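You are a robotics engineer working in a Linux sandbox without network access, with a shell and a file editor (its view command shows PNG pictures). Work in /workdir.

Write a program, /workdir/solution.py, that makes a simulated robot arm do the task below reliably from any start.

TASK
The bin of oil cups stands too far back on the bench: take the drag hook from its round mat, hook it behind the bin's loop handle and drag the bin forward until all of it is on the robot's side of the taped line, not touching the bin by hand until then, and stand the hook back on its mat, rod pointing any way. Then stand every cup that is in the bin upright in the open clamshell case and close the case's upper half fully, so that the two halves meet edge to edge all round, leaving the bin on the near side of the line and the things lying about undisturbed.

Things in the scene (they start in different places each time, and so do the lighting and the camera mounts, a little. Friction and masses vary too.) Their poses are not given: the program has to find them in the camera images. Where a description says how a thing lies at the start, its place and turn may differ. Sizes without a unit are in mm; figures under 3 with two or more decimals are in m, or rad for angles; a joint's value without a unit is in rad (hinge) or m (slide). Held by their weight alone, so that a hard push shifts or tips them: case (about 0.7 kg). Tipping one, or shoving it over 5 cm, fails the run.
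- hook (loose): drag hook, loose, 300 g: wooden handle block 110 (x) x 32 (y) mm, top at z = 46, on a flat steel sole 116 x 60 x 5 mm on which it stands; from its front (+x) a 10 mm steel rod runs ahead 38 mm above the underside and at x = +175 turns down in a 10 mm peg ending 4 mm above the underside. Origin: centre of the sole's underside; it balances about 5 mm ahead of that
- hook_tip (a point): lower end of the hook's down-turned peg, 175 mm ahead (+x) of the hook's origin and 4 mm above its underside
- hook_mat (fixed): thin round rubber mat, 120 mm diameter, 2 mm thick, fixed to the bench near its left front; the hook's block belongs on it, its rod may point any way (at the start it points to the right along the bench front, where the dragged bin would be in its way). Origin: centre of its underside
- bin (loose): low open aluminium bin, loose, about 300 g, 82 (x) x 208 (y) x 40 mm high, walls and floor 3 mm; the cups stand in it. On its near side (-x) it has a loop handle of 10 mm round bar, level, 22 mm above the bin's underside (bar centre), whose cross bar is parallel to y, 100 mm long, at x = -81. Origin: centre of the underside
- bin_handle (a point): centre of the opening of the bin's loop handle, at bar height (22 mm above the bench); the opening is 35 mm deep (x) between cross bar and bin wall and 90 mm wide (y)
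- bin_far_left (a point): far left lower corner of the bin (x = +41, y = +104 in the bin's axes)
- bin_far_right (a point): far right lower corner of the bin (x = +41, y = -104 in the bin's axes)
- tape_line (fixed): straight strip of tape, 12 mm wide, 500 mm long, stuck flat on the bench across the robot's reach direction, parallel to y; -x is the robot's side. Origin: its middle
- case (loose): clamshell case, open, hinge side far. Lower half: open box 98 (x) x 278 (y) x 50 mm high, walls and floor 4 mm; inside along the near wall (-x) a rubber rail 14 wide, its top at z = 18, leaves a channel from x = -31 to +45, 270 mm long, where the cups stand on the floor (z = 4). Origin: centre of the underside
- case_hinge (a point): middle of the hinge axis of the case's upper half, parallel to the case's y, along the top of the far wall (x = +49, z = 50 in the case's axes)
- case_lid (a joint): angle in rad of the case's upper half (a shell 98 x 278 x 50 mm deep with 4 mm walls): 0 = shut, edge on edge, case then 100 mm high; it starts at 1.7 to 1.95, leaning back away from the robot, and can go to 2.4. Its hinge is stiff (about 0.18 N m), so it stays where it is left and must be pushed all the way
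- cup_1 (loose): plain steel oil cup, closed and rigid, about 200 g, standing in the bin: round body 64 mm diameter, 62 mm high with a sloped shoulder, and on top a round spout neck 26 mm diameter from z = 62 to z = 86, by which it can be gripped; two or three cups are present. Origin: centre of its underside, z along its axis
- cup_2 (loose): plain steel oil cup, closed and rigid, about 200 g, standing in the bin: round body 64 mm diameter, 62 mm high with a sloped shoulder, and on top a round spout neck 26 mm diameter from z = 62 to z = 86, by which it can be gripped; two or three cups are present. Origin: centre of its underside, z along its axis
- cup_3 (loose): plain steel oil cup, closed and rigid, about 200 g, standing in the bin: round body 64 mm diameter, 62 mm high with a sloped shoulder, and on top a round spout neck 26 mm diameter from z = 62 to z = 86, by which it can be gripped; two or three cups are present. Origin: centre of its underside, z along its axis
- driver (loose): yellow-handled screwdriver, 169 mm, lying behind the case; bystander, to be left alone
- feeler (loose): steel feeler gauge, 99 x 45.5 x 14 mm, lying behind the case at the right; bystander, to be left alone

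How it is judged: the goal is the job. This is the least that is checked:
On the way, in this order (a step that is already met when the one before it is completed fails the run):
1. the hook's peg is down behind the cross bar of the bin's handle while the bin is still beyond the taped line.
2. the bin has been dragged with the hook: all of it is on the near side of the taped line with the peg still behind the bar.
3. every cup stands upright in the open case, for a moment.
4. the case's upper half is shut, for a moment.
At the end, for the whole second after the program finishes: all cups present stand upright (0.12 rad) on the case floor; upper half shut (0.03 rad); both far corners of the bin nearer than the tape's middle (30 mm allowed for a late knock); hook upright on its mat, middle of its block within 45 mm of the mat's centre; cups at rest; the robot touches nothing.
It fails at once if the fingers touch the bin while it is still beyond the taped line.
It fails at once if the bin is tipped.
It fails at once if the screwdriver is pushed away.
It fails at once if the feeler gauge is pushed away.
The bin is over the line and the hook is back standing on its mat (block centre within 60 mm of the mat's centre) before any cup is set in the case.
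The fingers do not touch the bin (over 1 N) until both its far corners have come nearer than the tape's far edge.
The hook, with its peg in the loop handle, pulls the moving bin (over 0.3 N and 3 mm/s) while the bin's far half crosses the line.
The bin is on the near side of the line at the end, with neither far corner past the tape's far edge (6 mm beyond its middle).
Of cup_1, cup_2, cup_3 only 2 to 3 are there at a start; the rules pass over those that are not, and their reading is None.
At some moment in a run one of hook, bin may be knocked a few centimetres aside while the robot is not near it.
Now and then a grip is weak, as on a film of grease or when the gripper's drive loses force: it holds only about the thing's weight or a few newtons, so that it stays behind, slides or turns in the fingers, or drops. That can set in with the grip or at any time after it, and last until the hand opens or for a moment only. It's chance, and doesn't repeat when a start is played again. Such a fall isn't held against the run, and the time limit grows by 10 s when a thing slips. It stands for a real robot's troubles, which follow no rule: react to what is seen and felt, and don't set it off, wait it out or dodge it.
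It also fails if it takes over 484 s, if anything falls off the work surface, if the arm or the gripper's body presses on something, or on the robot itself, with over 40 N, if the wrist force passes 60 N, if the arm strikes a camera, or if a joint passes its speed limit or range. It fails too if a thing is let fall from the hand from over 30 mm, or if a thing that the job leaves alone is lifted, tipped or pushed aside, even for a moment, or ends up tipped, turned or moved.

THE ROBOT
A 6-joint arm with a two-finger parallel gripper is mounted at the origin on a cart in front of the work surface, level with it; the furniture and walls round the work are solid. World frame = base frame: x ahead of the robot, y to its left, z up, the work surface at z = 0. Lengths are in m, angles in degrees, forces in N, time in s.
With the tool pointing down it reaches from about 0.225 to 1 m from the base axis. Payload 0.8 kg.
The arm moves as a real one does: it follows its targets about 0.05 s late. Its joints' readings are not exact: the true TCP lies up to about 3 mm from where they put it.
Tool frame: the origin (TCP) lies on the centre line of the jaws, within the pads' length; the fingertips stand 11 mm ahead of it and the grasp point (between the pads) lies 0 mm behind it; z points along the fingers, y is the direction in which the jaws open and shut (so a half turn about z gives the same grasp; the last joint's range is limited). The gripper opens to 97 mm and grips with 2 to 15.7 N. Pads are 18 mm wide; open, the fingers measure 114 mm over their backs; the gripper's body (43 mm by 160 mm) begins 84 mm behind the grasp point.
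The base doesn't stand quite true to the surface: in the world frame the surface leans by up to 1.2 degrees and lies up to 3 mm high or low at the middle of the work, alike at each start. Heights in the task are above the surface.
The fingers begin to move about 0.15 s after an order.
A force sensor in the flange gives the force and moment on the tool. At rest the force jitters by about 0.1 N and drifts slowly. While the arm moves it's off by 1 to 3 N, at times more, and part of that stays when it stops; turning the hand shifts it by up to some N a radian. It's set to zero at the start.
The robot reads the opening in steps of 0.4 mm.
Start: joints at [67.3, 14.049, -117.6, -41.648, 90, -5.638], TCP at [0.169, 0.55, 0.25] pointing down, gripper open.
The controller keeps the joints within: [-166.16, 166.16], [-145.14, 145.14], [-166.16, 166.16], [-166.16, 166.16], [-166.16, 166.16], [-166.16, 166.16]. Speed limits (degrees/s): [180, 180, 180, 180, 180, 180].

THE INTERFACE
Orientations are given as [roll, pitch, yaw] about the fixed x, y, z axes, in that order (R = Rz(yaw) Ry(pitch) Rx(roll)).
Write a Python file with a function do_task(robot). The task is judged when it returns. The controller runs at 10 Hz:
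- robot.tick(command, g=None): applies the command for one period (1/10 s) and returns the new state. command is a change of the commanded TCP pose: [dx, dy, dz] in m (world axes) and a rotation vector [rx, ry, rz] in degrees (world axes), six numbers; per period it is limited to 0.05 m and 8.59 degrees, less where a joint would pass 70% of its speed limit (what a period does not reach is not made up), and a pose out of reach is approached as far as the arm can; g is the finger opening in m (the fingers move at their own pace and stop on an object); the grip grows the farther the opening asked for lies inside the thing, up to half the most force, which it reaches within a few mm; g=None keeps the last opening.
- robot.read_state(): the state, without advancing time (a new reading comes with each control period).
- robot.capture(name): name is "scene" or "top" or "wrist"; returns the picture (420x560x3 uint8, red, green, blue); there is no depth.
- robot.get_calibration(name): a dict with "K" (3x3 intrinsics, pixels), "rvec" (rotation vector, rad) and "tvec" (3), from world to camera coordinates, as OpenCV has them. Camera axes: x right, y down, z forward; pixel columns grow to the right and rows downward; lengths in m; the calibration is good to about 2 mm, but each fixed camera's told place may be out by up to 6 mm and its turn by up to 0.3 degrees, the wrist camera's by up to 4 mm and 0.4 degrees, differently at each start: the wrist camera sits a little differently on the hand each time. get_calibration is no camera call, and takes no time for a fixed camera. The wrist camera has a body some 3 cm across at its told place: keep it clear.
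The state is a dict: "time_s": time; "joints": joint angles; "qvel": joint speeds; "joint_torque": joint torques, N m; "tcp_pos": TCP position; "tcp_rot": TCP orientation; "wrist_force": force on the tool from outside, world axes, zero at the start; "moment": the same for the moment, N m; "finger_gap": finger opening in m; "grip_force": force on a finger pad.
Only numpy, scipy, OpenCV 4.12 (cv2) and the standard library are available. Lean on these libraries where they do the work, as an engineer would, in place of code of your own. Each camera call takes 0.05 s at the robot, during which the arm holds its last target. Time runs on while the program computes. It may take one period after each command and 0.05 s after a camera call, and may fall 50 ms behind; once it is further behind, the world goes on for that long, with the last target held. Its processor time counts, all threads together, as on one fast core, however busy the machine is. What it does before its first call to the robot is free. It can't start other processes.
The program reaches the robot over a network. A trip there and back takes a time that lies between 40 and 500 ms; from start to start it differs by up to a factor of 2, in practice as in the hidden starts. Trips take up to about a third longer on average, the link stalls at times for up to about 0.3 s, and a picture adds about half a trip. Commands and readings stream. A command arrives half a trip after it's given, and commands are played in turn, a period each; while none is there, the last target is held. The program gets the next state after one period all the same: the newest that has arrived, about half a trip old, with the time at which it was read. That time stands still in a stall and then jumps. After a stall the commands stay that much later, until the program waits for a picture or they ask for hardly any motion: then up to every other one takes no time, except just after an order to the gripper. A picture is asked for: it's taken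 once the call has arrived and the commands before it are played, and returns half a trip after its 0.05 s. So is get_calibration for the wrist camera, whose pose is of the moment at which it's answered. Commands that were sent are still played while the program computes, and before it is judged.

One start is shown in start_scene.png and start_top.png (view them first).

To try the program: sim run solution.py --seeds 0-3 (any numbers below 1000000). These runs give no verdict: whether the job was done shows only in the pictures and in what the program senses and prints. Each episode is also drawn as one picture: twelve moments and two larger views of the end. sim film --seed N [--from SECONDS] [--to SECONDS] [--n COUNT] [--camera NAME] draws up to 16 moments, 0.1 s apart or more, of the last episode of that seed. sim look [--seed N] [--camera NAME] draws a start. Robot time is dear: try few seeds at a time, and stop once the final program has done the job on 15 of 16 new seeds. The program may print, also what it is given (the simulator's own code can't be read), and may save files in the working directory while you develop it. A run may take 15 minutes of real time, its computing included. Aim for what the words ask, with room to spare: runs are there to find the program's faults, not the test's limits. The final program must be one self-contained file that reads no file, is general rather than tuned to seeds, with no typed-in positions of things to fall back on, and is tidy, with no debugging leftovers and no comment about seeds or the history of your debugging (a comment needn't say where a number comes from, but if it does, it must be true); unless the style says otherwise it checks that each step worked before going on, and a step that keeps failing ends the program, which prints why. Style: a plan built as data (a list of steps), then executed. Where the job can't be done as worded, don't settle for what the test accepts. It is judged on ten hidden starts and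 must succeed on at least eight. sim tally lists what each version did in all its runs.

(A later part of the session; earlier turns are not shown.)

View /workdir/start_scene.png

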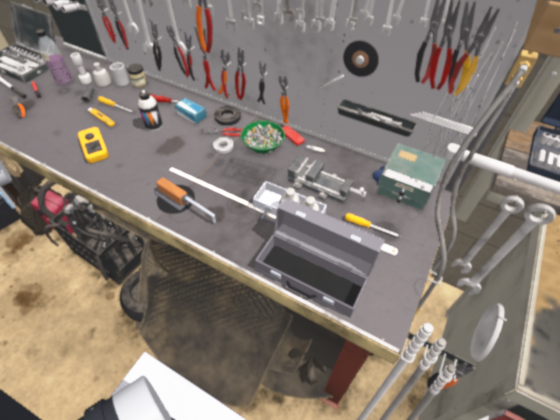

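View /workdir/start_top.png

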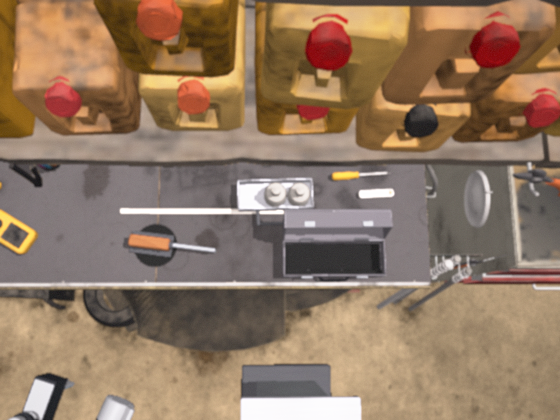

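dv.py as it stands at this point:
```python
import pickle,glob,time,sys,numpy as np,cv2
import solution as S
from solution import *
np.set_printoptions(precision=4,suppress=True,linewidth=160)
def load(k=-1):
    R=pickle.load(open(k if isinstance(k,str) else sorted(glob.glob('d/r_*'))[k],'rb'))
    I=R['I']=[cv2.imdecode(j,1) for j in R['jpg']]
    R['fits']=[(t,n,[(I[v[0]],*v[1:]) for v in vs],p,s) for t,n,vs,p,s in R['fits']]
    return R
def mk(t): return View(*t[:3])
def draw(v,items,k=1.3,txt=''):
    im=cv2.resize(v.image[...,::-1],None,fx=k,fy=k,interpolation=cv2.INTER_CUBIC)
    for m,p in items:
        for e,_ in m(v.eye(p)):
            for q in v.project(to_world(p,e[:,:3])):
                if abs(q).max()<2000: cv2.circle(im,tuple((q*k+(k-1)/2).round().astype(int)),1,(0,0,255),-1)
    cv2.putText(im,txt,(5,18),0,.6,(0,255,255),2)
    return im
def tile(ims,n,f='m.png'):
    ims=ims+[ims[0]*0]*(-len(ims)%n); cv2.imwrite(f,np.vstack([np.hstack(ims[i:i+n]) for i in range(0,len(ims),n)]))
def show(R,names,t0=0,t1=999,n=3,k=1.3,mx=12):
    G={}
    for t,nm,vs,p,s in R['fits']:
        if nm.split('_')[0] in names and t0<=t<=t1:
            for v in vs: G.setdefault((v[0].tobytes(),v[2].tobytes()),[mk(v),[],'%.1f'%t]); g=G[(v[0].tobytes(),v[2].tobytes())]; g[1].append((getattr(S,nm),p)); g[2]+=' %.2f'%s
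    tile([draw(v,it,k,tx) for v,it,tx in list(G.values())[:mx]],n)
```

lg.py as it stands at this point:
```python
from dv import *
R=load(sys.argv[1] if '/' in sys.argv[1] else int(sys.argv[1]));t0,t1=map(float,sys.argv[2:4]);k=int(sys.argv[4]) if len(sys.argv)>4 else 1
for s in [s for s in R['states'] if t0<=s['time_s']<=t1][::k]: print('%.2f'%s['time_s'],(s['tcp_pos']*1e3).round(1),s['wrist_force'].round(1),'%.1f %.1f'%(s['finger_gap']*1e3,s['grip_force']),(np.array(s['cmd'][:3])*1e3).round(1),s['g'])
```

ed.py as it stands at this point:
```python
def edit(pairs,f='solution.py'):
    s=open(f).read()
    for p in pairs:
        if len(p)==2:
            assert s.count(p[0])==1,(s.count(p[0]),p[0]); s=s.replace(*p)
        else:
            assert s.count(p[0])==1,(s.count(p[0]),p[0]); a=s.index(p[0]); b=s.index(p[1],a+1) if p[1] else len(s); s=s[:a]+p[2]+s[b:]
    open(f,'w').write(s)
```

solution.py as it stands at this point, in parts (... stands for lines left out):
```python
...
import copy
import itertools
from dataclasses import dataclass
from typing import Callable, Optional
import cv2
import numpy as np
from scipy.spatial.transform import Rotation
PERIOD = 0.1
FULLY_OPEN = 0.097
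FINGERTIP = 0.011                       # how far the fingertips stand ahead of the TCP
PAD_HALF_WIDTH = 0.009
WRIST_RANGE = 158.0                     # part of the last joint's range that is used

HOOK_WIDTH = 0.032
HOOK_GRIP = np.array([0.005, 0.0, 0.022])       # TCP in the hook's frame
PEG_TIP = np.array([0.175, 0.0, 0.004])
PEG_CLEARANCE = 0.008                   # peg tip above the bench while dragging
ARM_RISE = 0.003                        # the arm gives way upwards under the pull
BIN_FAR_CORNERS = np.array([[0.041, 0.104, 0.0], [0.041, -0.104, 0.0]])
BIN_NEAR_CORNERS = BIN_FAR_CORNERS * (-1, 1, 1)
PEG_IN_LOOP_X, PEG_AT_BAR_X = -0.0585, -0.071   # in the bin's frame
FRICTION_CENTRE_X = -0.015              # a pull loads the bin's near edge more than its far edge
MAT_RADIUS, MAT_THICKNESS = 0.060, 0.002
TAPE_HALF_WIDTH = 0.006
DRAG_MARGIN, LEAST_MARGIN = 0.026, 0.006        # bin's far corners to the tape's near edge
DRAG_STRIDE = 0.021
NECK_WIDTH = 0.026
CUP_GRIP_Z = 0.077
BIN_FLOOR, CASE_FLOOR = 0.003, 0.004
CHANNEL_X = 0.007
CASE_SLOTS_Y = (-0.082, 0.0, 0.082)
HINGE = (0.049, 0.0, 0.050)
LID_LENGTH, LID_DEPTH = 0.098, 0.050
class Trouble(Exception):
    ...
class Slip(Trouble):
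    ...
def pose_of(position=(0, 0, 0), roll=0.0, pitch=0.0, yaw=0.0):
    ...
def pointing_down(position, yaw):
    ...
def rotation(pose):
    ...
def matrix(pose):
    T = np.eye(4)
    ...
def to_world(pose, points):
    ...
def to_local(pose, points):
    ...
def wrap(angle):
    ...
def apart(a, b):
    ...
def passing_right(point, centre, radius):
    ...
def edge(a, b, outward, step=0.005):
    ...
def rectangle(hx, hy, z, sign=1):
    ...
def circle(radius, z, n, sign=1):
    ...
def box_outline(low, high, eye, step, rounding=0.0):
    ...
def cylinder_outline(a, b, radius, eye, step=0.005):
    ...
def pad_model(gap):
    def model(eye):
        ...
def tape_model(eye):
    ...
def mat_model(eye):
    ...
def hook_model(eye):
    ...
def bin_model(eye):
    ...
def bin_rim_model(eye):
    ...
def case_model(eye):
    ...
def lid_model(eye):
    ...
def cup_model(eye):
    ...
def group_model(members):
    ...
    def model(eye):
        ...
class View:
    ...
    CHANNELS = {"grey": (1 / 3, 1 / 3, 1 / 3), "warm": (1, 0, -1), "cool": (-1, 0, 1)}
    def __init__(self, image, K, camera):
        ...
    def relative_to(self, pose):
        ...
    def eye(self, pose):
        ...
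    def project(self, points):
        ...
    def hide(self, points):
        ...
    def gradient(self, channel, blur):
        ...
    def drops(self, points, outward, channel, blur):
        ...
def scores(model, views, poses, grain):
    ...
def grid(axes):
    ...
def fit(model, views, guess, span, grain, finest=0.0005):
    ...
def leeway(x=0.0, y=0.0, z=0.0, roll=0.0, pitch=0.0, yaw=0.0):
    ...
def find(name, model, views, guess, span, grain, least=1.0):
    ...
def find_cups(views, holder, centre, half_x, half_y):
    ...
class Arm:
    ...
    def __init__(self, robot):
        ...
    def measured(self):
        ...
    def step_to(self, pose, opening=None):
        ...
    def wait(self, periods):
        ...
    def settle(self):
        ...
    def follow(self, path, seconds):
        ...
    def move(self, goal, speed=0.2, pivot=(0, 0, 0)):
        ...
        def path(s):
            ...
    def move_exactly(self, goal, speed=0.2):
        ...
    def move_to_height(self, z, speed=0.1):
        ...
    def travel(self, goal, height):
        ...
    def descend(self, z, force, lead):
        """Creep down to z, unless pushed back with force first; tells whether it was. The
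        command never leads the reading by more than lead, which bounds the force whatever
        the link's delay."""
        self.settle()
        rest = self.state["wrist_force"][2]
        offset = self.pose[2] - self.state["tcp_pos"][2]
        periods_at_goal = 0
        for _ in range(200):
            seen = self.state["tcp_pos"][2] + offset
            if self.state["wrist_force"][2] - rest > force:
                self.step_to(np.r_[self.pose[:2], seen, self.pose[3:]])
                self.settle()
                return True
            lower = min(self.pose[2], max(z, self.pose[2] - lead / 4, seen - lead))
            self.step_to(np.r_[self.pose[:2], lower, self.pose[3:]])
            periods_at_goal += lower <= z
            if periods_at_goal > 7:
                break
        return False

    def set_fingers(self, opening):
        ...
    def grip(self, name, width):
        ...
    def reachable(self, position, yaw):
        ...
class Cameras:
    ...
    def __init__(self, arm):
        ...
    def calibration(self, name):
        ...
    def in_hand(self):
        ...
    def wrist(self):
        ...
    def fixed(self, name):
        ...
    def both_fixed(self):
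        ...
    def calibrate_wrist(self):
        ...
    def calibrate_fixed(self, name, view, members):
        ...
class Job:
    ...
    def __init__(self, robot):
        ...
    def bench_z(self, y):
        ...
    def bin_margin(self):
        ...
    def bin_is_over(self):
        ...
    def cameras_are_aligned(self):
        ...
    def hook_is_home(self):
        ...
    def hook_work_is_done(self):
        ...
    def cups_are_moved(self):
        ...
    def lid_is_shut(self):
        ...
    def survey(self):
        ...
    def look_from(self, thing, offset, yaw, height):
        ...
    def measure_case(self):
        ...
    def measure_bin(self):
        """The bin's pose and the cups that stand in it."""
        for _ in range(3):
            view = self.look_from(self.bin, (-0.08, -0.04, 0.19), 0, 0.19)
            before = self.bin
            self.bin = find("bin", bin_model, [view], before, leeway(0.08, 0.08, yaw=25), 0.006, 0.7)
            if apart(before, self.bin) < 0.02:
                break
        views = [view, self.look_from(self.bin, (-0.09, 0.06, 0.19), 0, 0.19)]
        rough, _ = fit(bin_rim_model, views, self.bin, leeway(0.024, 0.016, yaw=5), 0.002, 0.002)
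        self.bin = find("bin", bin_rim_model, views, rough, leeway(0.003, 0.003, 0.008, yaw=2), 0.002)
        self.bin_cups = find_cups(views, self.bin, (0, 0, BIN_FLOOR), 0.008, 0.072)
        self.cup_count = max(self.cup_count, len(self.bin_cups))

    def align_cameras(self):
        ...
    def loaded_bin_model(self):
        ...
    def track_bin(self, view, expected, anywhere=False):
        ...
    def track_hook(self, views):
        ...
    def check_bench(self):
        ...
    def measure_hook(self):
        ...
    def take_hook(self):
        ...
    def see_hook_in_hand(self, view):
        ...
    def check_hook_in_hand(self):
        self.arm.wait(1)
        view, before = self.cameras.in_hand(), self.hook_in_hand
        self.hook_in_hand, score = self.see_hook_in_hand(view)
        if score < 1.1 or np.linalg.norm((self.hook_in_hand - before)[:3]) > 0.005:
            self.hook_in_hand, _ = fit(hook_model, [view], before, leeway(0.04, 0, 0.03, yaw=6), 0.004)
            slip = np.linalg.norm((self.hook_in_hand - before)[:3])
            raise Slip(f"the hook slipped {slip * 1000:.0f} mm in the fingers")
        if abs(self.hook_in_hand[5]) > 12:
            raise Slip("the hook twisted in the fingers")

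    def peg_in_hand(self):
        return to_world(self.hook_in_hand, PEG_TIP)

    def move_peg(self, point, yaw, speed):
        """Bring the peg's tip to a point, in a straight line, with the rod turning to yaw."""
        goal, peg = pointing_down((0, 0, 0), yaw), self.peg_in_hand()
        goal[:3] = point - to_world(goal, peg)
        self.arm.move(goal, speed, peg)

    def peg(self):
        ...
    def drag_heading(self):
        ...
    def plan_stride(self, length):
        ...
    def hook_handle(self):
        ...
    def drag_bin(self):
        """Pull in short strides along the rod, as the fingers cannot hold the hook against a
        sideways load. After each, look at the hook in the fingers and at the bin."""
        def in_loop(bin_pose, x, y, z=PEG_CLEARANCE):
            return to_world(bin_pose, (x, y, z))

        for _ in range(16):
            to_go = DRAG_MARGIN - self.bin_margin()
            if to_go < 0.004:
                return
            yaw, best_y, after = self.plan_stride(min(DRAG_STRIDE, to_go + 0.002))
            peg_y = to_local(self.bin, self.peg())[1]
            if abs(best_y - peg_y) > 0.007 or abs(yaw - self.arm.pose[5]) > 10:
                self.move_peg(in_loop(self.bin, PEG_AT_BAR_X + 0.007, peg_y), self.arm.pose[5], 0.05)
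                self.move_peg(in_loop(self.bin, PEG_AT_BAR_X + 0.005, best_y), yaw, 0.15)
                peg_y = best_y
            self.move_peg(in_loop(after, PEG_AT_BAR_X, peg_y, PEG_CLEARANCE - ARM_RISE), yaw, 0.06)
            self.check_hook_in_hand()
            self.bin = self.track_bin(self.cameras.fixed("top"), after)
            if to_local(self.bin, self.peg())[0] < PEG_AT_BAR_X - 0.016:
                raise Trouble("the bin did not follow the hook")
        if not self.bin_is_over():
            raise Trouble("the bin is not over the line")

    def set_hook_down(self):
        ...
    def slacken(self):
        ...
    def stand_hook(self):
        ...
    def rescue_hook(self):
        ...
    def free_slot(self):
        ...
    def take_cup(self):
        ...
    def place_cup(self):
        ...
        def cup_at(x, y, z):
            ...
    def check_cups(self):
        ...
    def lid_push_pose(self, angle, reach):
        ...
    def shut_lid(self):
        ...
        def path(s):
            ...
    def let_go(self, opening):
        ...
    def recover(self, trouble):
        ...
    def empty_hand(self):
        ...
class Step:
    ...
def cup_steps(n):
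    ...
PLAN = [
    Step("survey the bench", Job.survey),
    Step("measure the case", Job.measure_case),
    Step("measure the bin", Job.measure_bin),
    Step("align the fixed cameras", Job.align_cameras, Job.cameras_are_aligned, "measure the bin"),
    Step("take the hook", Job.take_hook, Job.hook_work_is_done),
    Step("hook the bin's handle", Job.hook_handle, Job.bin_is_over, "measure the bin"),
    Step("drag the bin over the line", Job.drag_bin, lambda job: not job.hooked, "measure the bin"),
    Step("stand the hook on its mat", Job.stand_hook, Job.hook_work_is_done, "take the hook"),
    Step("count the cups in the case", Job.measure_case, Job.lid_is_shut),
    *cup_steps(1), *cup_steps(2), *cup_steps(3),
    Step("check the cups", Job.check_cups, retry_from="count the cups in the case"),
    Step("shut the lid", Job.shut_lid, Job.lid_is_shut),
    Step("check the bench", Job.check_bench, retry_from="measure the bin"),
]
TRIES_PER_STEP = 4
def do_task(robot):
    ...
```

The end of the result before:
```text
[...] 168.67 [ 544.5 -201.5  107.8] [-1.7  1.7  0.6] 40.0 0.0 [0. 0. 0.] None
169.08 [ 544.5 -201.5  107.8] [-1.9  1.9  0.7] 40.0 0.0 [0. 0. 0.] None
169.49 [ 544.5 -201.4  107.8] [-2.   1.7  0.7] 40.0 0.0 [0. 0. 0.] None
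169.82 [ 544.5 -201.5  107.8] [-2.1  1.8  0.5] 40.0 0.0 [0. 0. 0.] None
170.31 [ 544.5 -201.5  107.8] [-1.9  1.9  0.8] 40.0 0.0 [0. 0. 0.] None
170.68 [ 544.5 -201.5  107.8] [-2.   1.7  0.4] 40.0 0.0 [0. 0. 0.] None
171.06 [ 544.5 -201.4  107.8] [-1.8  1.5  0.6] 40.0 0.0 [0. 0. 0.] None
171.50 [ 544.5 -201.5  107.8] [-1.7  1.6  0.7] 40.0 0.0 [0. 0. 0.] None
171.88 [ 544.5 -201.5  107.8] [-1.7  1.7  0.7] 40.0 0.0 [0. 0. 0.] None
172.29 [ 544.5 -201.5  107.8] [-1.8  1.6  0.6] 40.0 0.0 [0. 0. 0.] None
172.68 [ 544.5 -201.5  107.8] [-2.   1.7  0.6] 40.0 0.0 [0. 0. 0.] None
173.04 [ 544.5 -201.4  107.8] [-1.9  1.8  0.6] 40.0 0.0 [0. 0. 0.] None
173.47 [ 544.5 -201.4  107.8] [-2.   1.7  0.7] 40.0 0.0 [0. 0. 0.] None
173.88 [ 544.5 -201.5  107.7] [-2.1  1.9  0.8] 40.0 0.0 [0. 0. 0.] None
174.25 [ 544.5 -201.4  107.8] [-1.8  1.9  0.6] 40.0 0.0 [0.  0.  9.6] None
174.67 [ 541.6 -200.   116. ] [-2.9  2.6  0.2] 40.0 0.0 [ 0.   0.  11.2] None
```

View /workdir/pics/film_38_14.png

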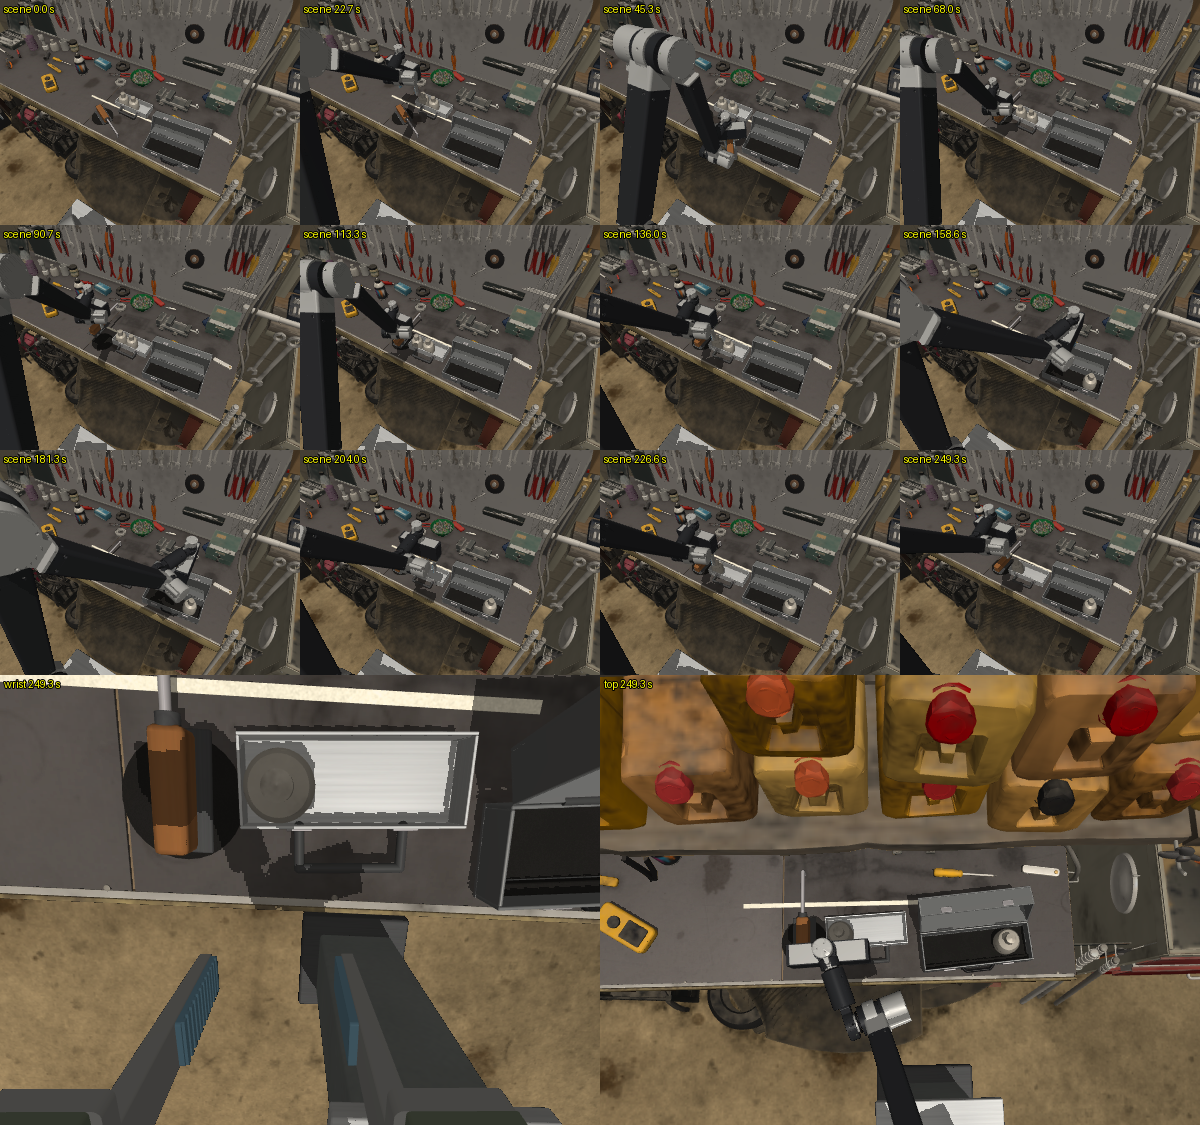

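```bash
cd /workdir; python3 - <<'E'
from dv import *
R=load('d/r_1799217689674.pkl')
F=[f for f in R['fits'] if f[1]=='hook_model' and f[3][3]==180]
ims=[]
for f in F:
    v=mk(f[2][0]);p,s=fit(hook_model,[v],f[3],leeway(.006,0,.006,pitch=10,yaw=1),.002);print(round(f[0]),f[3][[0,2]],round(f[4],2),p[[0,2,4]],round(s,2))
    ims.append(draw(v,[(hook_model,f[3])],1.6,'')[:,320:540])
tile(ims,9)
E
python3 lg.py d/r_1799217689674.pkl 51 57.5 2;sim film --seed 14 --from 53.5 --to 57 --n 4 --camera scene
```

View /workdir/m.png

View /workdir/pics/part_5_14.png

```text
32 [-0.005  0.027] 1.98 [-0.009   0.027  -4.2164] 1.98
33 [-0.005  0.027] 1.95 [-0.009   0.027  -4.2164] 1.96
37 [-0.005  0.027] 2.01 [-0.009   0.027  -4.2164] 2.03
42 [-0.005  0.027] 2.01 [-0.009   0.0265 -4.2164] 1.99
43 [-0.005   0.0265] 1.96 [-0.009   0.0265 -4.2165] 1.93
46 [-0.005   0.0265] 1.96 [-0.009   0.0265 -4.2165] 1.92
48 [-0.005   0.0265] 1.94 [-0.005   0.0265  0.    ] 1.93
51 [-0.005   0.0265] 1.9 [-0.009   0.0265 -4.2165] 1.86
54 [-0.0055  0.026 ] 1.65 [-0.009   0.0275 -3.0813] 1.64
58 [-0.007   0.0255] 1.4 [-0.001   0.0305  6.6487] 1.45
87 [-0.0055  0.0265] 1.52 [-0.009   0.027  -3.4055] 1.58
89 [-0.0055  0.0265] 1.61 [-0.009   0.027  -3.4055] 1.64
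93 [-0.0055  0.027 ] 1.85 [-0.0085  0.028  -2.5947] 1.84
98 [-0.006   0.0285] 1.48 [-0.0025  0.0285  3.4055] 1.49
100 [-0.006  0.027] 1.36 [-0.0025  0.0285  3.5677] 1.37
103 [-0.007  0.027] 1.26 [-0.001   0.0285  6.0002] 1.41
105 [-0.008  0.03 ] 1.21 [-0.002   0.0285  5.3514] 1.39
51.65 [415.6  58.3  29.8] [ 4.1  1.8 -3.2] 32.1 7.9 [1.  0.1 0.4] None
51.87 [415.6  58.3  29.8] [ 4.   1.7 -2.9] 32.1 7.9 [2.5 0.1 1.1] None
52.07 [415.6  58.3  29.8] [ 3.9  1.7 -3.4] 32.1 7.9 [-1.4  2.9  0. ] None
52.27 [416.4  58.2  28.2] [ 0.   0.2 -2.8] 32.1 7.8 [-4.9 11.   0. ] None
52.48 [421.7  58.4  31. ] [ 0.1 -0.3 -2.9] 32.1 7.8 [-3.1  8.3  0. ] None
52.68 [421.5  67.2  32.5] [ 0.9  0.1 -2.5] 32.1 7.8 [-1.2 -0.4 -0.1] None
52.87 [413.8  87.8  33. ] [-1.  -0.4 -2.7] 32.1 7.8 [-5.  -1.5 -0.6] None
53.08 [408.  102.7  33.2] [-0.6  0.7 -2.9] 32.1 7.8 [-5.  -1.5 -0.6] None
53.20 [405.3 103.1  33.4] [ 0.7  0.3 -3.1] 32.1 7.8 [-1.2 -0.4 -0.1] None
55.12 [379.3  95.9  29.9] [ 3.9  2.2 -3.1] 32.1 7.8 [1.3 0.1 0.4] None
55.38 [379.3  95.9  29.9] [ 4.   2.2 -2.9] 32.1 7.8 [3.1 0.2 0.9] None
55.57 [379.3  95.9  29.9] [ 4.   2.1 -3. ] 32.1 7.8 [-1.   2.7  0. ] None
55.71 [377.7  95.5  28.7] [ 3.   1.5 -2.7] 32.1 7.8 [-3.6 12.   0. ] None
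55.98 [384.5  95.6  30. ] [-0.2  0.7 -2.7] 32.1 7.8 [-3.  14.5  0. ] None
56.19 [383.5 104.9  31.1] [ 0.4  0.5 -2.4] 32.1 7.8 [-1.1  8.3  0. ] None
56.38 [376.5 128.9  31.1] [ 0.8  0.3 -3.3] 32.1 7.8 [-1.3 -0.  -0.1] None
56.57 [371.7 155.2  31.2] [ 0.1 -0.1 -2.9] 32.1 7.8 [-5.2 -0.2 -0.6] None
56.72 [370.4 166.8  31.3] [-0.7  0.5 -2.7] 32.1 7.8 [-5.2 -0.2 -0.6] None
56.98 [370.7 170.5  32.2] [-0.6  0.  -2.6] 32.1 7.8 [-1.3 -0.  -0.1] None
picture: /workdir/pics/part_5_14.png
```

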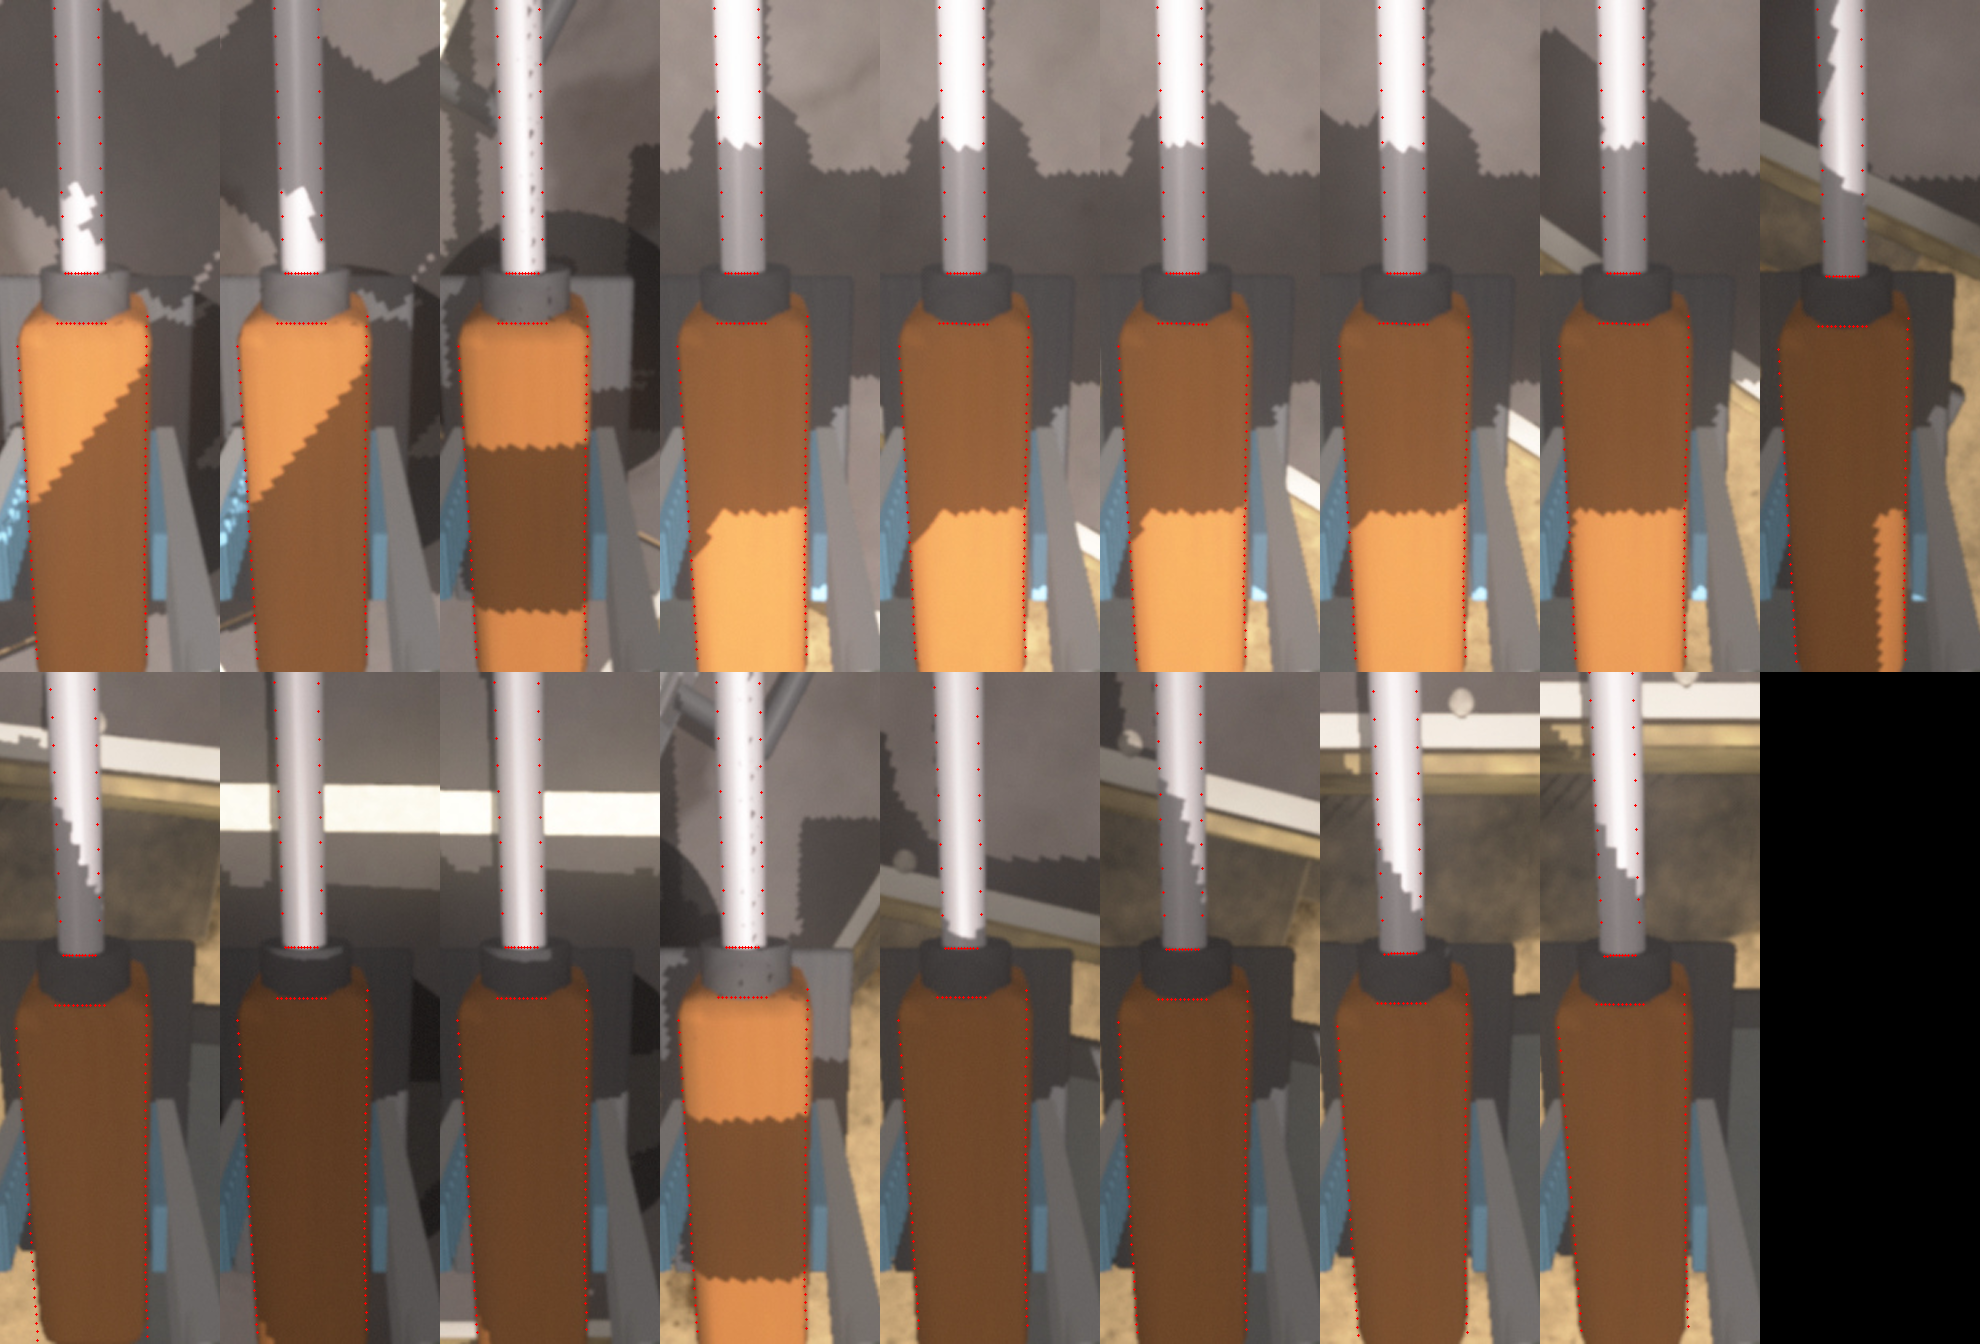

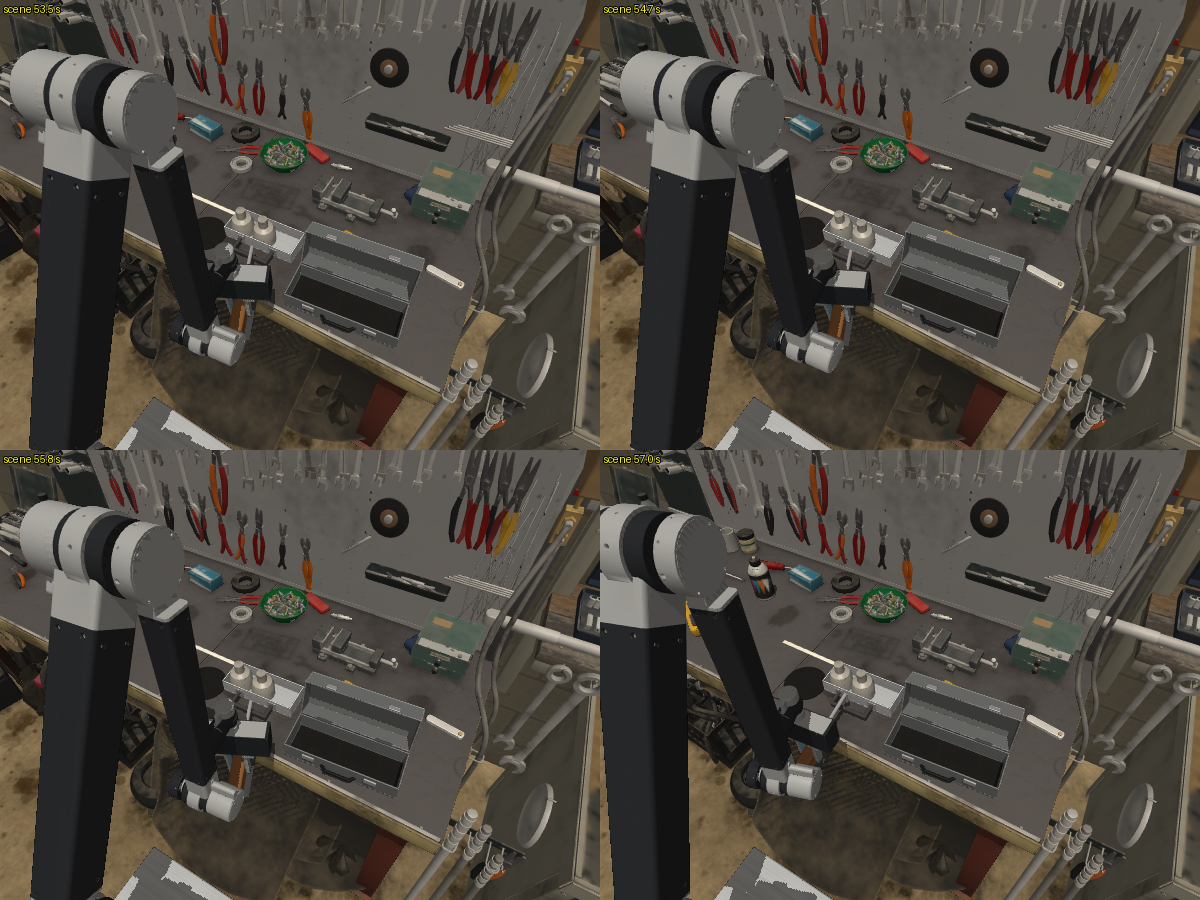

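```bash
cd /workdir; python3 - <<'E'
from ed import edit
edit([
('PEG_CLEARANCE = ','BIN_FAR_CORNERS = np','''PEG_CLEARANCE = 0.005                   # peg tip above the bench while dragging
ROD_DIP = 1.5                           # keeps the peg low behind the bar and the sole off the bench
'''),
('''        def in_loop(bin_pose, x, y, z=PEG_CLEARANCE):
            return to_world(bin_pose, (x, y, z))
''','''        def in_loop(bin_pose, x, y):
            return to_world(bin_pose, (x, y, PEG_CLEARANCE))
'''),
(', PEG_CLEARANCE - ARM_RISE), yaw','), yaw'),
('''        return to_world(self.hook_in_hand, PEG_TIP)''','''        """The depth of the grip is known better from the grasp than from the picture."""
        return to_world(np.r_[self.hook_in_hand[:2], HOOK_GRIP[2], self.hook_in_hand[3:]], PEG_TIP)'''),
('goal, peg = pointing_down((0, 0, 0), yaw), self','goal, peg = pose_of(roll=180, pitch=ROD_DIP, yaw=yaw), self'),
('score < 1.1 or np','score < 0.9 or np'),
('''The
        command never leads the reading by more than lead, which bounds the force whatever
        the link's delay."""''','''Once the
        command leads the reading by lead it only inches on, which bounds the force whatever
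        the link's delay."""'''),
('''            lower = min(self.pose[2], max(z, self.pose[2] - lead / 4, seen - lead))
''','''            lower = max(min(z, self.pose[2]), self.pose[2] - np.clip(self.pose[2] - seen + lead, 0.0001, lead / 4))
'''),
('''        views = [view, self.look_from(self.bin, (-0.09, 0.06, 0.19), 0, 0.19)]
''','''        # The hand's shadow takes all contrast from a cup, so the views are spread widely.
        views = [view] + [self.look_from(self.bin, (x, y, 0.19), 0, 0.19) for x, y in ((-0.09, 0.06), (0.045, 0.0))]
'''),
])
E
cat > drop.txt <<'E'

def drop_test(job):
    rng=np.random.default_rng(int(job.bin[0]*1e6))
    job.measure_bin()
    for k in range(len(job.bin_cups)):
        job.take_cup()
        a=to_local(job.case,job.arm.pose[:3]); e=np.array([.002,min(a[1],.18),.072+CUP_GRIP_Z]); s=np.array([.005,.1,e[2]])
        f=rng.uniform(0,1) if k else rng.uniform(.5,1)
        job.arm.move(job.arm.reachable(to_world(job.case,a+(e-a)*(1 if k!=1 else f)+(s-e)*(f if k!=1 else 0)),job.case[5]+90),.12)
        print('drop at',to_local(job.case,job.arm.pose[:3]),to_local(job.bin,job.arm.pose[:3]))
        job.arm.set_fingers(.032); job.holding=None; job.arm.move_to_height(.21)
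        mid=pose_of(to_world(job.case,(0,.18,0))); mid[0]=(mid[0]+job.bin[0])/2
        V=[job.look_from(mid,(x,y,.205),0,.2) for x,y in((-.08,-.07),(-.08,.07),(.03,0))]
        REC['fits'].append((0,'drop',[(_id(v.image),v.K,v.camera) for v in V],np.array([mid,job.bin,job.case]),0))
        if k==1: break
PLAN[:]=PLAN[:8]+[Step('drop',drop_test)]
E
cat solution.py harness.txt drop.txt > dbg.py; sim run dbg.py --seeds 1-4 > o.txt; grep -E "^seed|peaks|trouble|Giv|Done|END|pkl|Trace|Error|drop|cup_model" o.txt
```

```text
seed 1: ran (168.54 s, 6.77 s of it while the program computed)
  peaks (forces smoothed over 0.04 s; joint_speed as a share of its limit): {'wrist_N': 7.08, 'joint_speed': 0.51}
            cup_model [-0.002 -0.067  0.003  0.     0.     0.   ] 1.69 (0.0s)
            cup_model [0.004 0.066 0.003 0.    0.    0.   ] 1.49 (0.0s)
            cup_model [ 0.0015 -0.0005  0.003   0.      0.      0.    ] 1.10 (0.0s)
      71.5 s  drop
            cup_model [-0.002 -0.067  0.003  0.     0.     0.   ] 1.66 (0.0s)
            cup_model [0.0035 0.066  0.003  0.     0.     0.    ] 1.47 (0.0s)
            cup_model [ 0.0015 -0.0005  0.003   0.      0.      0.    ] 1.14 (0.0s)
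    drop at [0.0039 0.1296 0.149 ] [ 0.0109 -0.1629  0.144 ]
     110.6 s    trouble: the thing slipped out of the fingers
     113.2 s  drop
            cup_model [0.004 0.066 0.003 0.    0.    0.   ] 1.45 (0.0s)
            cup_model [-0.0015 -0.0005  0.003   0.      0.      0.    ] 1.21 (0.0s)
            cup_model [ 0.0085 -0.054   0.003   0.      0.      0.    ] 0.56 (0.0s)
    drop at [0.0046 0.1104 0.149 ] [ 0.0141 -0.1821  0.144 ]
    drop at [0.0178 0.3236 0.1522] [0.004  0.0313 0.1472]
    Done: bin over the line, hook on its mat, cups in the shut case.
    END margin 0.024 hook-mat 0.000 bin [ 0.5808  0.1448 -0.001   0.0105] case [ 0.6025 -0.1475 -0.006   6.2776] cups []
    d/r_1799218019228.pkl
seed 2: ran (135.43 s, 6.48 s of it while the program computed)
  peaks (forces smoothed over 0.04 s; joint_speed as a share of its limit): {'wrist_N': 5.63, 'joint_speed': 0.5}
            cup_model [-0.003   0.0645  0.003   0.      0.      0.    ] 1.84 (0.0s)
            cup_model [ 0.0035 -0.001   0.003   0.      0.      0.    ] 1.70 (0.0s)
            cup_model [ 0.0075 -0.0675  0.003   0.      0.      0.    ] 0.51 (0.0s)
      78.3 s  drop
            cup_model [-0.0035  0.0645  0.003   0.      0.      0.    ] 1.90 (0.0s)
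            cup_model [ 0.0035 -0.001   0.003   0.      0.      0.    ] 1.82 (0.0s)
            cup_model [ 0.008  -0.0665  0.003   0.      0.      0.    ] 0.49 (0.0s)
    drop at [0.0049 0.102  0.149 ] [-0.0277 -0.1783  0.1445]
    drop at [-0.0001  0.2574  0.1506] [-0.0126 -0.0236  0.1461]
    Done: bin over the line, hook on its mat, cups in the shut case.
    END margin 0.027 hook-mat 0.000 bin [ 0.5799  0.153  -0.001   1.7033] case [ 0.5425 -0.127  -0.0055 -5.7237] cups []
    d/r_1799217968282.pkl
seed 3: ran (136.02 s, 6.16 s of it while the program computed)
  peaks (forces smoothed over 0.04 s; joint_speed as a share of its limit): {'wrist_N': 8.36, 'joint_speed': 0.52}
            cup_model [0.0015 0.065  0.003  0.     0.     0.    ] 1.84 (0.0s)
            cup_model [ 0.004 -0.068  0.003  0.     0.     0.   ] 1.78 (0.0s)
            cup_model [ 0.0005 -0.001   0.003   0.      0.      0.    ] 1.33 (0.0s)
      79.6 s  drop
            cup_model [0.0015 0.065  0.003  0.     0.     0.    ] 1.80 (0.0s)
            cup_model [ 0.0035 -0.0685  0.003   0.      0.      0.    ] 1.78 (0.0s)
            cup_model [ 0.0005 -0.001   0.003   0.      0.      0.    ] 1.27 (0.0s)
    drop at [0.0042 0.12   0.149 ] [ 0.0046 -0.2222  0.145 ]
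    drop at [0.0086 0.3115 0.1514] [ 0.0003 -0.0307  0.1474]
    Done: bin over the line, hook on its mat, cups in the shut case.
    END margin 0.023 hook-mat 0.000 bin [ 0.5791  0.1574 -0.001  -1.4655] case [ 0.576  -0.185  -0.005   1.1078] cups []
    d/r_1799217967102.pkl
seed 4: ran (128.48 s, 7.06 s of it while the program computed)
  peaks (forces smoothed over 0.04 s; joint_speed as a share of its limit): {'wrist_N': 6.17, 'joint_speed': 0.5}
            cup_model [-0.0025  0.0655  0.003   0.      0.      0.    ] 1.91 (0.0s)
            cup_model [ 0.0035 -0.0665  0.003   0.      0.      0.    ] 1.86 (0.0s)
            cup_model [-0.0005 -0.001   0.003   0.      0.      0.    ] 1.69 (0.0s)
      76.7 s  drop
            cup_model [-0.002  0.066  0.003  0.     0.     0.   ] 1.96 (0.0s)
            cup_model [ 0.0035 -0.0665  0.003   0.      0.      0.    ] 1.82 (0.0s)
            cup_model [ 0.    -0.001  0.003  0.     0.     0.   ] 1.74 (0.0s)
    drop at [0.0048 0.1051 0.149 ] [ 0.0298 -0.1594  0.146 ]
    drop at [-0.0373  0.2418  0.1506] [ 0.0077 -0.018   0.1476]
    Done: bin over the line, hook on its mat, cups in the shut case.
    END margin 0.025 hook-mat 0.000 bin [ 0.5747  0.1604 -0.0015  2.6559] case [ 0.597  -0.1015 -0.0045 -5.5391] cups []
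    d/r_1799217980873.pkl
seed 1 drawn, picture: /workdir/pics/film_42_1.png
seed 2 drawn, picture: /workdir/pics/film_42_2.png
seed 3 drawn, picture: /workdir/pics/film_42_3.png
seed 4 drawn, picture: /workdir/pics/film_42_4.png
```

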